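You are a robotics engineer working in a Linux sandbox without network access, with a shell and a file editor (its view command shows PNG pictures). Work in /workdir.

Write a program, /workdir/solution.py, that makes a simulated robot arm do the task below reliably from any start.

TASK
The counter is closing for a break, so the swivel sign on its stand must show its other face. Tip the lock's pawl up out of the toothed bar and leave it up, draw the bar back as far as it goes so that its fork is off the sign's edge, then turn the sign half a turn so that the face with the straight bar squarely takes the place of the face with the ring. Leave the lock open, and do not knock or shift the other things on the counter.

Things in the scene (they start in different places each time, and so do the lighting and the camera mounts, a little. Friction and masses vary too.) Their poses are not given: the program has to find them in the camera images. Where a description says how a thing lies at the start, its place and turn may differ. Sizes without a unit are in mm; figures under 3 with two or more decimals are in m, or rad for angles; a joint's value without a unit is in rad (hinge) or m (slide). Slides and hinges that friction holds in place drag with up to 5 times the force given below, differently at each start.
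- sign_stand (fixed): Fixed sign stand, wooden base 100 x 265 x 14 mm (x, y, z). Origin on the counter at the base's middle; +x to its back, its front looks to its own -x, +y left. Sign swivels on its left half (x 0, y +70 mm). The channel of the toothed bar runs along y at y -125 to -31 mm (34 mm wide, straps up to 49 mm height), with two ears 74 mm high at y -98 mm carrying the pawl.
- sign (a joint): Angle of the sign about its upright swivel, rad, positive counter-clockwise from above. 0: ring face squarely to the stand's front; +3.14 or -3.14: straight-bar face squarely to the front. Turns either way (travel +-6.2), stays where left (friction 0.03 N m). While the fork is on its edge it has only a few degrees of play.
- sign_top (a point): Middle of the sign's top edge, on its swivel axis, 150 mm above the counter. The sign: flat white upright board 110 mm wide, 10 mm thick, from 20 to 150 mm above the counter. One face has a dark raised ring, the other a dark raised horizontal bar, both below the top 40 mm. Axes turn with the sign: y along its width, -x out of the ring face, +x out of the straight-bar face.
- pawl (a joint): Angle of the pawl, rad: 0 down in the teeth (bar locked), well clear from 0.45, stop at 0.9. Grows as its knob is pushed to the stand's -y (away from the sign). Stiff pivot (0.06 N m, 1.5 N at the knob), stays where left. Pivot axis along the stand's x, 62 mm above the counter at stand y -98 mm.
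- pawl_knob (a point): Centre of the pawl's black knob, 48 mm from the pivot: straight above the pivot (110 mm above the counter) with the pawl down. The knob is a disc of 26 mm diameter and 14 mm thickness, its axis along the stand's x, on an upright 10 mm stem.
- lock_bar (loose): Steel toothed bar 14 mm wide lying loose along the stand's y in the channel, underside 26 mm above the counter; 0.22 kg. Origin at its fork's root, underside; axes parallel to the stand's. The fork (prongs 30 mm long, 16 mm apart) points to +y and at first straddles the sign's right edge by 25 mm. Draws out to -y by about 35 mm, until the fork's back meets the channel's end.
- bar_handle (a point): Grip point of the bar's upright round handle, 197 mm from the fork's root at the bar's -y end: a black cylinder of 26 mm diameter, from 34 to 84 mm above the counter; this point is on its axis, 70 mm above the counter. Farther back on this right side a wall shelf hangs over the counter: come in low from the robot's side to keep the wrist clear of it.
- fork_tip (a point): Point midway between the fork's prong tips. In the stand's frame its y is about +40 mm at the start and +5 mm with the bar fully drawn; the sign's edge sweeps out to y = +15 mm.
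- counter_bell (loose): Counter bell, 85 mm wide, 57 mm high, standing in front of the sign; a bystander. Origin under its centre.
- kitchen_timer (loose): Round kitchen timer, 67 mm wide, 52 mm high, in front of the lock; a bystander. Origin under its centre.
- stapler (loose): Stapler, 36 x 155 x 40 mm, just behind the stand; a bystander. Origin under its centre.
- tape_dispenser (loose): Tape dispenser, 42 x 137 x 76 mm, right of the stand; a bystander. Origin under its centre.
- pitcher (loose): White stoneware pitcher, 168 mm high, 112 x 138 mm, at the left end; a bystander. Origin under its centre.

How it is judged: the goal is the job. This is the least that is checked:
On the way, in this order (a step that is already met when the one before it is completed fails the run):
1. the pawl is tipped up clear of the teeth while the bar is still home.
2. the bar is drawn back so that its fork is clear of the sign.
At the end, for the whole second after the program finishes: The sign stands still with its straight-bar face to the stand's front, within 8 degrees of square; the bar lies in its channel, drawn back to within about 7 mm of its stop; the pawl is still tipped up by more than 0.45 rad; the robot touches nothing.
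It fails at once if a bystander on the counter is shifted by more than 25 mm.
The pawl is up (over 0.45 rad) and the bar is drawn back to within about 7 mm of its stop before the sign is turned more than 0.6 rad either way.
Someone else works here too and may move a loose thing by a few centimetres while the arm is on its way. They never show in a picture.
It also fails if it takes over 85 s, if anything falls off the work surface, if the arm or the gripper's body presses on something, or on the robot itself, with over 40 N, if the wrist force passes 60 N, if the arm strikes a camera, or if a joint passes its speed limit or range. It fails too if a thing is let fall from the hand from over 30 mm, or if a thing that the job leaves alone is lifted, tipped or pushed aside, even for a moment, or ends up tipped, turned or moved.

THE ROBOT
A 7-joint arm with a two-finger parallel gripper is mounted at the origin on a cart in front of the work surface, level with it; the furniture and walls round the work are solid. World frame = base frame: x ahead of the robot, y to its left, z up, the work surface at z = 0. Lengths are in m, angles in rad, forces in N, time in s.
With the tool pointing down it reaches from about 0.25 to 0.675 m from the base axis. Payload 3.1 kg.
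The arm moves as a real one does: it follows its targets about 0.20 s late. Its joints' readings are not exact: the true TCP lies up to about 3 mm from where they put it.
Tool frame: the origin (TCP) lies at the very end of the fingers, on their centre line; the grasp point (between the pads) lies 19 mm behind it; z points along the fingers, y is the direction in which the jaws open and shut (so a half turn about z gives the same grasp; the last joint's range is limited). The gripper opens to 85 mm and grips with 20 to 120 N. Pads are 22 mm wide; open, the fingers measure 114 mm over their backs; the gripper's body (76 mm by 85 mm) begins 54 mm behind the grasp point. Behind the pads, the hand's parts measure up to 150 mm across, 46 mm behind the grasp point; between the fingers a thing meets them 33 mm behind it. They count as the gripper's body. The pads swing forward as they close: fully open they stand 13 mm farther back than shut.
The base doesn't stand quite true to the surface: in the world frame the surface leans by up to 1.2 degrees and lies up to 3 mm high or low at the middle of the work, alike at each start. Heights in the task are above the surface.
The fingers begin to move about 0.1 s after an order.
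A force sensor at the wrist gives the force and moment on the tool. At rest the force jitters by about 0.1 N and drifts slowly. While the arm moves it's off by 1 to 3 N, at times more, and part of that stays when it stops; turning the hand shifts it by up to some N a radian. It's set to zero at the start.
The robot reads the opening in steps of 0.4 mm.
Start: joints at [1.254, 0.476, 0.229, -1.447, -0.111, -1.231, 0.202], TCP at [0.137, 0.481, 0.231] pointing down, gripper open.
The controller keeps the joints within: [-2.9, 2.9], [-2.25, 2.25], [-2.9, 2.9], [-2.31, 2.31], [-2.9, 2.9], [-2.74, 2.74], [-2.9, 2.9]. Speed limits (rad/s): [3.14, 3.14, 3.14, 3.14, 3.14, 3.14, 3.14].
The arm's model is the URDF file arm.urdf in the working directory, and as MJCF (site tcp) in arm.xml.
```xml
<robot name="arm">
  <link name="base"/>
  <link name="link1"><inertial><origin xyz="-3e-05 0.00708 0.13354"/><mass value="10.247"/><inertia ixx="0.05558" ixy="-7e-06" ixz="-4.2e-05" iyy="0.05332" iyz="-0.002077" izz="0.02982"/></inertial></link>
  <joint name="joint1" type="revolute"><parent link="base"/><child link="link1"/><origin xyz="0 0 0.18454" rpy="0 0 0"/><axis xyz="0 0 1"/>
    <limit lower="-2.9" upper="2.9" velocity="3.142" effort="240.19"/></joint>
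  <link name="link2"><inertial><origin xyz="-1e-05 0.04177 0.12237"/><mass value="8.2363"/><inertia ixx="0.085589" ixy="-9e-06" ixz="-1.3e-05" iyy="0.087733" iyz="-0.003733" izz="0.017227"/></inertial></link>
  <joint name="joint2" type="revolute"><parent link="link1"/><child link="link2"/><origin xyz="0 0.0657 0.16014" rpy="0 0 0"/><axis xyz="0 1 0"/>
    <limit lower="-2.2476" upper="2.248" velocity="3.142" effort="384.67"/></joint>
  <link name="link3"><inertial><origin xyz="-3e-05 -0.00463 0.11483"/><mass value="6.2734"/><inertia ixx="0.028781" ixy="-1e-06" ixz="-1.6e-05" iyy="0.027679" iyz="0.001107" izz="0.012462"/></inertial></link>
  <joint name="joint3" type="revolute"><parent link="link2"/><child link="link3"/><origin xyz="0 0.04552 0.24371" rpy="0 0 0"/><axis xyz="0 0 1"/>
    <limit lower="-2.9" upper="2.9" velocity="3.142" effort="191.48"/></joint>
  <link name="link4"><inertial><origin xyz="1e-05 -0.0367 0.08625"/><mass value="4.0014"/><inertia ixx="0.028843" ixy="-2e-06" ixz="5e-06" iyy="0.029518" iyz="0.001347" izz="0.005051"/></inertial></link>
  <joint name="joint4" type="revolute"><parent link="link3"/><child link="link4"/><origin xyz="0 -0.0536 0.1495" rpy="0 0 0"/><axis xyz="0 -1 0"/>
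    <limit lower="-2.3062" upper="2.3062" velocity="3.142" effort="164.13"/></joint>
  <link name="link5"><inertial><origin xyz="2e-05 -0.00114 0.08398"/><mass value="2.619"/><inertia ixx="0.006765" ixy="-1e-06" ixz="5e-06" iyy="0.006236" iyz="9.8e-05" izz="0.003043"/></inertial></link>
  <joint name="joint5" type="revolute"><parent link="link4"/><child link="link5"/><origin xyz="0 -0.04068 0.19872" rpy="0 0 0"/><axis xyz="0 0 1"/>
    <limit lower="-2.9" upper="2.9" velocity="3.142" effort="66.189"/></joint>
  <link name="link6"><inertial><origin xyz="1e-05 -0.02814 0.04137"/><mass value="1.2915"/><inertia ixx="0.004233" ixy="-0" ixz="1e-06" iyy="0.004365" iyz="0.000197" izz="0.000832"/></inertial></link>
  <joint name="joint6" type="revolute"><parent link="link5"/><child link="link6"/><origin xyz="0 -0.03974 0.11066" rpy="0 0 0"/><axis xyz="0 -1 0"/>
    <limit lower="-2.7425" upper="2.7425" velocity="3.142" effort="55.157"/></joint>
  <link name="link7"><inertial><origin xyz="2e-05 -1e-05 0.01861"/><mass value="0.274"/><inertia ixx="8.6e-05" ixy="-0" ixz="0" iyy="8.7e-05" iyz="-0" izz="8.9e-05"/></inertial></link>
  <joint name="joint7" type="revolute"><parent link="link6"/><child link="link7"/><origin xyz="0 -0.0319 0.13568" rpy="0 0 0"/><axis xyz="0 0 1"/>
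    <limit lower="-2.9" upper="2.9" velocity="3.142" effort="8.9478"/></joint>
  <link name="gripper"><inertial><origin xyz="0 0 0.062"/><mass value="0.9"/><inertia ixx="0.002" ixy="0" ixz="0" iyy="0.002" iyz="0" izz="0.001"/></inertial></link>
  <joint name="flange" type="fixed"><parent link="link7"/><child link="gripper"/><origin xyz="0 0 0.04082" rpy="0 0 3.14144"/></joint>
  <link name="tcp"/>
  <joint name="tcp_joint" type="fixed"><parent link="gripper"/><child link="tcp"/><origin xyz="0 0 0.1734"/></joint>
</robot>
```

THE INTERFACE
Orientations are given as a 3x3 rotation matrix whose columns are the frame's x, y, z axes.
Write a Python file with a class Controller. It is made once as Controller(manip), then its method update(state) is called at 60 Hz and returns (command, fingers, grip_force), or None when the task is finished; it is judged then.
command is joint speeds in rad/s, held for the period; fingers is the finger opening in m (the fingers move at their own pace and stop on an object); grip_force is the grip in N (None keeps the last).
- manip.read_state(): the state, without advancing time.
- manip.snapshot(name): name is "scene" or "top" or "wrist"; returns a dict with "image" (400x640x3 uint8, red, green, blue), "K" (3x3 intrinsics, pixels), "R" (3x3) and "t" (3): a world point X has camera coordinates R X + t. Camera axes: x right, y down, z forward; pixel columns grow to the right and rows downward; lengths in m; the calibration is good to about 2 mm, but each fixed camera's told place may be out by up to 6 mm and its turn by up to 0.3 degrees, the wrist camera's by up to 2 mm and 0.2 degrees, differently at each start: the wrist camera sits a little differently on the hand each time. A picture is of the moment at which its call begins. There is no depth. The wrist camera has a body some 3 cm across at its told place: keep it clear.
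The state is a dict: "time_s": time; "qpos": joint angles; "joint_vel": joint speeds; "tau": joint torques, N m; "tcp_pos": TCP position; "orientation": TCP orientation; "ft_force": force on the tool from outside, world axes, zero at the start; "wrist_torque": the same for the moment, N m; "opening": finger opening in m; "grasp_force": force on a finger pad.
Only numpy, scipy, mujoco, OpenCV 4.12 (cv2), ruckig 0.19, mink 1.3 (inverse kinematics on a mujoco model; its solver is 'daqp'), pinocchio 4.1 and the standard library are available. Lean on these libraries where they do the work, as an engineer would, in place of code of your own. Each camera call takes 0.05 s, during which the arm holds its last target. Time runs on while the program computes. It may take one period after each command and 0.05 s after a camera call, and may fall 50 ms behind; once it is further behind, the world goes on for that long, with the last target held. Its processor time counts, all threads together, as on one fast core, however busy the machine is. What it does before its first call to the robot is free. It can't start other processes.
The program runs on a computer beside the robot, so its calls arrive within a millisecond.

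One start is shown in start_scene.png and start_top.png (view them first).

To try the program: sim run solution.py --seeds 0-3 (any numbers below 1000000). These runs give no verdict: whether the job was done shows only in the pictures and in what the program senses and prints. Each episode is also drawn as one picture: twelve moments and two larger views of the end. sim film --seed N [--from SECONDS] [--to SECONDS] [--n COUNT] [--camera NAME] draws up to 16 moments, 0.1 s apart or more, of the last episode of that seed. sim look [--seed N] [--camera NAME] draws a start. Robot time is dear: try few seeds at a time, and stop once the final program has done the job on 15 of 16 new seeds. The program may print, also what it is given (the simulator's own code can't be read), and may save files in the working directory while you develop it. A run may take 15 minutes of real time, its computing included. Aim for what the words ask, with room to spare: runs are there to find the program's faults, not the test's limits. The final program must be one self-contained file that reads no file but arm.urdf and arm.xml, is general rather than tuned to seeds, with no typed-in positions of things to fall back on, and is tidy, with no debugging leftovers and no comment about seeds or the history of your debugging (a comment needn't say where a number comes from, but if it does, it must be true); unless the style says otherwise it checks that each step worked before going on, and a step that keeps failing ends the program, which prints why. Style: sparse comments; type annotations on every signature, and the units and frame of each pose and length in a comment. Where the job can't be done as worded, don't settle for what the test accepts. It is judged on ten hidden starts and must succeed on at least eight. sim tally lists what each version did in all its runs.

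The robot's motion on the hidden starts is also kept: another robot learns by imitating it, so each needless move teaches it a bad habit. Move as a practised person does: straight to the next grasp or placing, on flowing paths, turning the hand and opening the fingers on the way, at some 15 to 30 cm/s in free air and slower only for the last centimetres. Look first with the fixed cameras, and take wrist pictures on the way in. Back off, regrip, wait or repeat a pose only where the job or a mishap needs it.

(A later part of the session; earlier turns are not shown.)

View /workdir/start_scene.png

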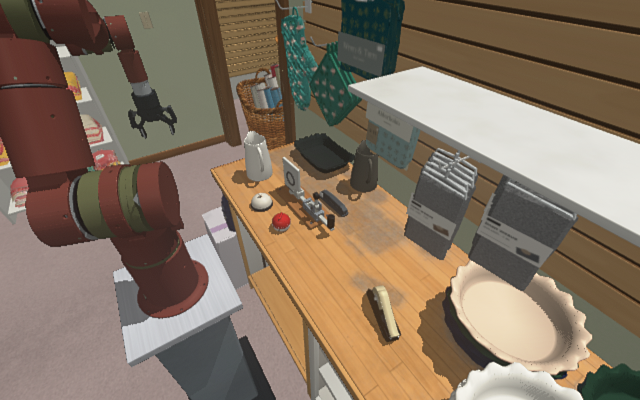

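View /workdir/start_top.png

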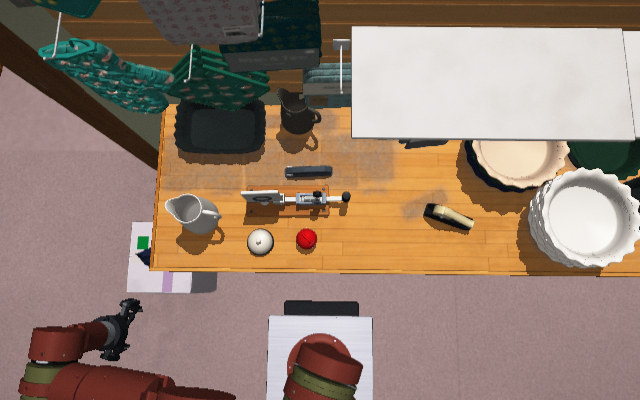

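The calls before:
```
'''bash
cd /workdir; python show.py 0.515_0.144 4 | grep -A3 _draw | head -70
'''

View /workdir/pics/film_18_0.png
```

```text
6.88 _draw_bar/_travel      tg [   0.0 -135.9   86.0] err [ 1.0  0.3  1.0] F [-0.2  0.1 -0.6] gv [ 0.6 -0.4  0.6] op 19.2 gf 0 q7 -1.18 cpu 8
6.95 _draw_bar/_travel      tg [   0.0 -136.4   86.1] err [ 0.1  0.4  0.2] F [-0.3 -0.0 -0.0] gv [ 0.6 -0.4  0.6] op 29.2 gf 0 q7 -1.18 cpu 0
7.02 _draw_bar/_travel      tg [   0.0 -139.2   86.4] err [ 0.0  3.2 -0.3] F [ 0.2  0.1  0.0] gv [ 0.6 -0.4  0.6] op 39.2 gf 0 q7 -1.18 cpu 0
7.08 _draw_bar/_travel      tg [   0.1 -145.0   86.8] err [-0.1  9.0 -0.8] F [-0.1  0.3  0.1] gv [ 0.6 -0.4  0.6] op 48.8 gf 0 q7 -1.18 cpu 1
7.15 _draw_bar/_travel      tg [   0.1 -153.7   86.6] err [ 0.1 16.7 -0.6] F [-0.1  1.1 -0.0] gv [ 0.6 -0.4  0.6] op 50.0 gf 0 q7 -1.19 cpu 0
7.22 _draw_bar/_travel      tg [   0.2 -164.0   84.8] err [  0.2  23.7   1.4] F [-0.0  0.9 -0.5] gv [ 0.6 -0.4  0.6] op 50.0 gf 0 q7 -1.19 cpu 0
7.28 _draw_bar/_travel      tg [   0.2 -173.4   80.9] err [  0.3  27.0   5.5] F [-0.2 -0.2 -0.3] gv [ 0.6 -0.4  0.6] op 50.0 gf 0 q7 -1.20 cpu 0
7.35 _draw_bar/_travel      tg [   0.2 -180.0   76.0] err [  0.5  25.3  10.0] F [-1.0  0.0  0.6] gv [ 0.6 -0.4  0.6] op 50.0 gf 0 q7 -1.22 cpu 0
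7.42 _draw_bar/_travel      tg [   0.2 -183.9   71.7] err [  0.3  19.8  12.1] F [ 0.0 -0.4  0.2] gv [ 0.6 -0.4  0.6] op 50.0 gf 0 q7 -1.23 cpu 0
7.48 _draw_bar/_travel      tg [   0.2 -186.6   67.8] err [-0.1 14.2 12.3] F [ 0.1 -0.8  0.4] gv [ 0.6 -0.4  0.6] op 50.0 gf 0 q7 -1.24 cpu 0
7.55 _draw_bar/_travel      tg [   0.2 -188.8   63.8] err [-0.5 10.4 12.1] F [-0.6 -1.0 -0.2] gv [ 0.6 -0.4  0.6] op 50.0 gf 0 q7 -1.25 cpu 0
7.62 _draw_bar/_travel      tg [   0.2 -190.3   60.3] err [-0.5  8.0 11.4] F [-0.5 -0.4 -0.6] gv [ 0.6 -0.4  0.6] op 50.0 gf 0 q7 -1.26 cpu 2
7.68 _draw_bar/_travel      tg [   0.2 -190.8   59.0] err [-0.4  5.8  8.8] F [-0.2 -0.9  0.1] gv [ 0.6 -0.4  0.6] op 50.0 gf 0 q7 -1.26 cpu 1
7.75 _draw_bar/_travel      tg [   0.2 -190.9   58.8] err [-0.5  3.8  5.2] F [-0.4 -0.7  0.2] gv [ 0.6 -0.4  0.6] op 50.0 gf 0 q7 -1.26 cpu 1
7.77 _draw_bar/_pinch       tg [   0.2 -190.9   58.8] err [-0.6  3.4  4.4] F [ 0.0  0.0  0.0] gv [ 0.6 -0.4  0.6] op 50.0 gf 0 q7 -1.26 cpu 1
7.82 _draw_bar/_pinch       tg [   0.2 -190.9   58.8] err [-0.6  2.2  2.5] F [ 0.0  0.0  0.0] gv [ 0.6 -0.4  0.6] op 50.0 gf 0 q7 -1.26 cpu 0
7.88 _draw_bar/_pinch       tg [   0.2 -190.9   58.8] err [-0.5  1.4  1.1] F [ 0.0  0.0  0.0] gv [ 0.6 -0.4  0.6] op 48.8 gf 0 q7 -1.26 cpu 0
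7.95 _draw_bar/_pinch       tg [   0.2 -190.9   58.8] err [-0.1  1.0  0.6] F [ 0.0  0.0  0.0] gv [ 0.6 -0.4  0.6] op 39.2 gf 0 q7 -1.26 cpu 1
8.02 _draw_bar/_pinch       tg [   0.2 -190.9   58.8] err [ 0.1  0.8  0.4] F [-0.2  0.1  0.2] gv [ 0.6 -0.4  0.6] op 29.2 gf 0 q7 -1.26 cpu 0
8.08 _draw_bar/_pinch       tg [   0.2 -190.9   58.8] err [ 0.3  0.6  0.4] F [-0.2  0.5  1.3] gv [ 0.6 -0.4  0.6] op 25.2 gf 25 q7 -1.26 cpu 0
8.10 _draw_bar/_carry       tg [   0.2 -190.9   58.8] err [ 0.3  0.6  0.4] F [-0.2  0.6  1.3] gv [ 0.6 -0.4  0.6] op 25.2 gf 25 q7 -1.26 cpu 7
8.15 _draw_bar/_carry       tg [   0.2 -191.1   58.8] err [ 0.3  0.9  0.3] F [-0.0  0.5  1.3] gv [ 0.6 -0.4  0.6] op 25.2 gf 25 q7 -1.26 cpu 0
8.22 _draw_bar/_carry       tg [   0.2 -193.2   58.8] err [ 0.3  2.8  0.2] F [ 0.0  0.8  1.3] gv [ 0.6 -0.4  0.6] op 25.2 gf 25 q7 -1.26 cpu 0
8.28 _draw_bar/_carry       tg [   0.2 -197.3   58.8] err [ 0.3  6.8  0.1] F [-0.2  1.2  1.6] gv [ 0.6 -0.4  0.6] op 25.2 gf 25 q7 -1.26 cpu 0
8.35 _draw_bar/_carry       tg [   0.2 -202.0   58.8] err [  0.3  10.6   0.0] F [-0.4  1.4  1.5] gv [ 0.6 -0.4  0.6] op 25.2 gf 25 q7 -1.27 cpu 2
8.42 _draw_bar/_carry       tg [   0.2 -206.6   58.8] err [ 0.2 12.6 -0.0] F [-0.0  1.4  1.8] gv [ 0.6 -0.4  0.6] op 25.2 gf 25 q7 -1.27 cpu 0
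8.48 _draw_bar/_carry       tg [   0.2 -211.3   58.8] err [-0.2 13.3 -0.1] F [ 0.2  1.2  0.8] gv [ 0.6 -0.4  0.6] op 25.2 gf 25 q7 -1.28 cpu 1
8.55 _draw_bar/_carry       tg [   0.2 -216.0   58.8] err [-0.8 13.5 -0.3] F [-0.5  1.2  1.2] gv [ 0.6 -0.4  0.6] op 25.2 gf 25 q7 -1.29 cpu 1
8.62 _draw_bar/_carry       tg [   0.2 -220.3   58.8] err [-1.0 13.4 -0.4] F [-0.2  1.2  0.5] gv [ 0.6 -0.4  0.6] op 25.2 gf 25 q7 -1.29 cpu 0
8.68 _draw_bar/_carry       tg [   0.2 -222.9   58.8] err [-0.7 11.5 -0.3] F [-0.1  0.7  0.2] gv [ 0.6 -0.4  0.6] op 25.2 gf 25 q7 -1.30 cpu 1
8.75 _draw_bar/_carry       tg [   0.2 -223.9   58.8] err [-0.6  8.2 -0.3] F [ 0.1  0.5  0.4] gv [ 0.6 -0.4  0.6] op 25.2 gf 25 q7 -1.31 cpu 0
8.82 _draw_bar/_carry       tg [   0.2 -224.7   58.8] err [-0.6  5.3 -0.2] F [-0.2 -0.2  0.2] gv [ 0.6 -0.4  0.6] op 25.2 gf 25 q7 -1.32 cpu 2
8.88 _draw_bar/_carry       tg [   0.2 -225.5   58.8] err [-0.6  3.7 -0.2] F [-0.4 -0.0  0.0] gv [ 0.6 -0.4  0.6] op 25.2 gf 25 q7 -1.32 cpu 0
8.95 _draw_bar/_carry       tg [   0.2 -226.3   58.8] err [-0.4  3.3 -0.3] F [-0.5  0.6 -0.2] gv [ 0.6 -0.4  0.6] op 25.2 gf 25 q7 -1.33 cpu 0
9.02 _draw_bar/_carry       tg [   0.2 -227.1   58.8] err [-0.2  3.2 -0.3] F [-0.4  0.5 -0.3] gv [ 0.6 -0.4  0.6] op 25.2 gf 25 q7 -1.33 cpu 0
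9.08 _draw_bar/_carry       tg [   0.2 -227.9   58.8] err [-0.1  3.1 -0.2] F [-0.2  0.4 -0.2] gv [ 0.6 -0.4  0.6] op 25.2 gf 25 q7 -1.33 cpu 0
9.15 _draw_bar/_carry       tg [   0.2 -228.7   58.8] err [ 0.0  3.5 -0.4] F [-0.3  3.0  0.1] gv [ 0.6 -0.4  0.6] op 25.2 gf 25 q7 -1.33 cpu 2
9.22 _draw_bar/_carry       tg [   0.2 -229.5   58.8] err [ 0.2  4.2 -0.6] F [-0.4  5.1  0.0] gv [ 0.6 -0.4  0.6] op 25.2 gf 25 q7 -1.34 cpu 2
9.28 _draw_bar/_carry       tg [   0.2 -230.3   58.8] err [ 0.4  5.0 -0.9] F [-0.6  7.7 -0.1] gv [ 0.6 -0.4  0.6] op 25.2 gf 25 q7 -1.34 cpu 0
9.33 _draw_bar/_release     tg [   0.8 -225.4   57.8] err [ 0.0  0.0 -0.0] F [-0.9  9.1 -0.0] gv [ 0.6 -0.4  0.6] op 25.2 gf 25 q7 -1.34 cpu 0
9.35 _draw_bar/_release     tg [   0.8 -225.4   57.8] err [ 0.0 -0.0 -0.1] F [-1.0  9.5  0.0] gv [ 0.6 -0.4  0.6] op 25.2 gf 25 q7 -1.34 cpu 0
9.42 _draw_bar/_release     tg [   0.8 -225.4   57.8] err [ 0.1 -0.1 -0.3] F [-0.9 10.9 -0.0] gv [ 0.6 -0.4  0.6] op 25.2 gf 25 q7 -1.34 cpu 0
9.48 _turn_sign/_travel     tg [   0.8 -225.4   57.8] err [-0.3 -1.8  0.3] F [-0.6 -0.1  0.4] gv [ 0.6 -0.4  0.6] op 30.8 gf 0 q7 -1.34 cpu 6
9.55 _turn_sign/_travel     tg [   0.8 -225.0   58.2] err [-0.6 -3.5  0.2] F [-0.4 -0.4  0.3] gv [ 0.6 -0.4  0.6] op 40.8 gf 0 q7 -1.34 cpu 2
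9.62 _turn_sign/_travel     tg [   0.8 -222.9   60.1] err [-0.0 -3.9 -2.0] F [ 0.1  1.2 -0.0] gv [ 0.6 -0.4  0.6] op 49.6 gf 0 q7 -1.34 cpu 0
--
12.00 _draw_bar/_travel      tg [   0.0 -135.0  150.0] err [-0.1  0.6 -0.7] F [ 0.0 -0.5 -0.6] gv [ 0.6 -0.4  0.6] op 50.0 gf 0 q7 -1.23 cpu 44
12.12 _draw_bar/_travel      tg [   0.0 -135.5  149.6] err [-0.2  0.8 -0.0] F [-0.1 -0.3 -0.6] gv [ 0.6 -0.4  0.6] op 50.0 gf 0 q7 -1.23 cpu 0
12.18 _draw_bar/_travel      tg [   0.0 -137.6  147.9] err [-0.2  2.9  1.8] F [-0.1 -0.3 -0.5] gv [ 0.6 -0.4  0.6] op 50.0 gf 0 q7 -1.23 cpu 3
12.25 _draw_bar/_travel      tg [   0.0 -142.2  144.3] err [-0.1  7.3  5.5] F [-0.1  0.1 -0.5] gv [ 0.6 -0.4  0.6] op 50.0 gf 0 q7 -1.23 cpu 0
12.32 _draw_bar/_travel      tg [   0.1 -149.2  138.7] err [  0.0  13.2  11.0] F [-0.6 -0.1 -0.3] gv [ 0.6 -0.4  0.6] op 50.0 gf 0 q7 -1.23 cpu 2
12.38 _draw_bar/_travel      tg [   0.1 -158.5  131.0] err [  1.2  20.1  17.1] F [ 0.3  0.3 -0.1] gv [ 0.6 -0.4  0.6] op 50.0 gf 0 q7 -1.23 cpu 2
12.45 _draw_bar/_travel      tg [   0.2 -169.7  121.3] err [  1.1  26.6  22.7] F [ 0.1  0.5  0.3] gv [ 0.6 -0.4  0.6] op 50.0 gf 0 q7 -1.24 cpu 0
12.52 _draw_bar/_travel      tg [   0.2 -181.7  110.4] err [  0.8  31.4  27.5] F [-0.7  0.6  1.4] gv [ 0.6 -0.4  0.6] op 50.0 gf 0 q7 -1.25 cpu 0
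12.58 _draw_bar/_travel      tg [   0.3 -192.9   99.3] err [  0.7  33.4  31.0] F [ 0.3  0.5 -0.1] gv [ 0.6 -0.4  0.6] op 50.0 gf 0 q7 -1.26 cpu 1
12.65 _draw_bar/_travel      tg [   0.3 -202.1   89.3] err [  0.7  32.0  32.1] F [ 0.2 -0.2  0.6] gv [ 0.6 -0.4  0.6] op 50.0 gf 0 q7 -1.27 cpu 1
12.72 _draw_bar/_travel      tg [   0.4 -208.8   81.1] err [  0.5  27.7  30.2] F [-0.9 -1.3  1.0] gv [ 0.6 -0.4  0.6] op 50.0 gf 0 q7 -1.28 cpu 0
12.78 _draw_bar/_travel      tg [   0.4 -213.1   75.1] err [  0.0  21.7  26.0] F [-0.5 -1.1 -0.1] gv [ 0.6 -0.4  0.6] op 50.0 gf 0 q7 -1.29 cpu 0
12.85 _draw_bar/_travel      tg [   0.4 -216.0   70.7] err [-0.5 15.9 20.9] F [-0.0 -0.7 -0.8] gv [ 0.6 -0.4  0.6] op 50.0 gf 0 q7 -1.30 cpu 0
12.92 _draw_bar/_travel      tg [   0.4 -218.3   66.6] err [-0.8 11.5 17.0] F [ 0.5 -0.7 -0.1] gv [ 0.6 -0.4  0.6] op 50.0 gf 0 q7 -1.30 cpu 0
12.98 _draw_bar/_travel      tg [   0.4 -220.3   62.6] err [-0.8  8.7 14.7] F [-0.0 -1.5 -0.4] gv [ 0.6 -0.4  0.6] op 50.0 gf 0 q7 -1.31 cpu 0
13.05 _draw_bar/_travel      tg [   0.4 -221.5   59.7] err [-0.3  6.7 12.6] F [-0.4 -0.2 -0.3] gv [ 0.6 -0.4  0.6] op 50.0 gf 0 q7 -1.31 cpu 0
13.12 _draw_bar/_travel      tg [   0.4 -221.8   58.9] err [ 0.1  4.7  9.0] F [-0.1  0.2 -0.3] gv [ 0.6 -0.4  0.6] op 50.0 gf 0 q7 -1.31 cpu 0
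13.17 _draw_bar/_pinch       tg [   0.4 -221.8   58.8] err [ 0.0  3.3  6.1] F [ 0.0  0.0  0.0] gv [ 0.6 -0.4  0.6] op 50.0 gf 0 q7 -1.31 cpu 0
13.18 _draw_bar/_pinch       tg [   0.4 -221.8   58.8] err [-0.1  2.9  5.3] F [ 0.0  0.0  0.0] gv [ 0.6 -0.4  0.6] op 50.0 gf 0 q7 -1.31 cpu 1
13.25 _draw_bar/_pinch       tg [   0.4 -221.8   58.8] err [-0.2  1.7  2.7] F [ 0.0  0.0  0.0] gv [ 0.6 -0.4  0.6] op 50.0 gf 0 q7 -1.31 cpu 1
13.32 _draw_bar/_pinch       tg [   0.4 -221.8   58.8] err [-0.0  1.1  1.5] F [ 0.0  0.0  0.0] gv [ 0.6 -0.4  0.6] op 44.0 gf 0 q7 -1.31 cpu 0
13.38 _draw_bar/_pinch       tg [   0.4 -221.8   58.8] err [ 0.2  0.8  0.9] F [-0.1  0.1 -0.2] gv [ 0.6 -0.4  0.6] op 34.4 gf 0 q7 -1.31 cpu 2
13.45 _draw_bar/_pinch       tg [   0.4 -221.8   58.8] err [ 0.3  0.7  0.7] F [-1.0 -0.4 -0.7] gv [ 0.6 -0.4  0.6] op 24.8 gf 25 q7 -1.31 cpu 0
13.50 _draw_bar/_carry       tg [   0.4 -221.8   58.8] err [ 0.3  0.6  0.5] F [-0.0  0.1  0.1] gv [ 0.6 -0.4  0.6] op 24.8 gf 24 q7 -1.31 cpu 3
```

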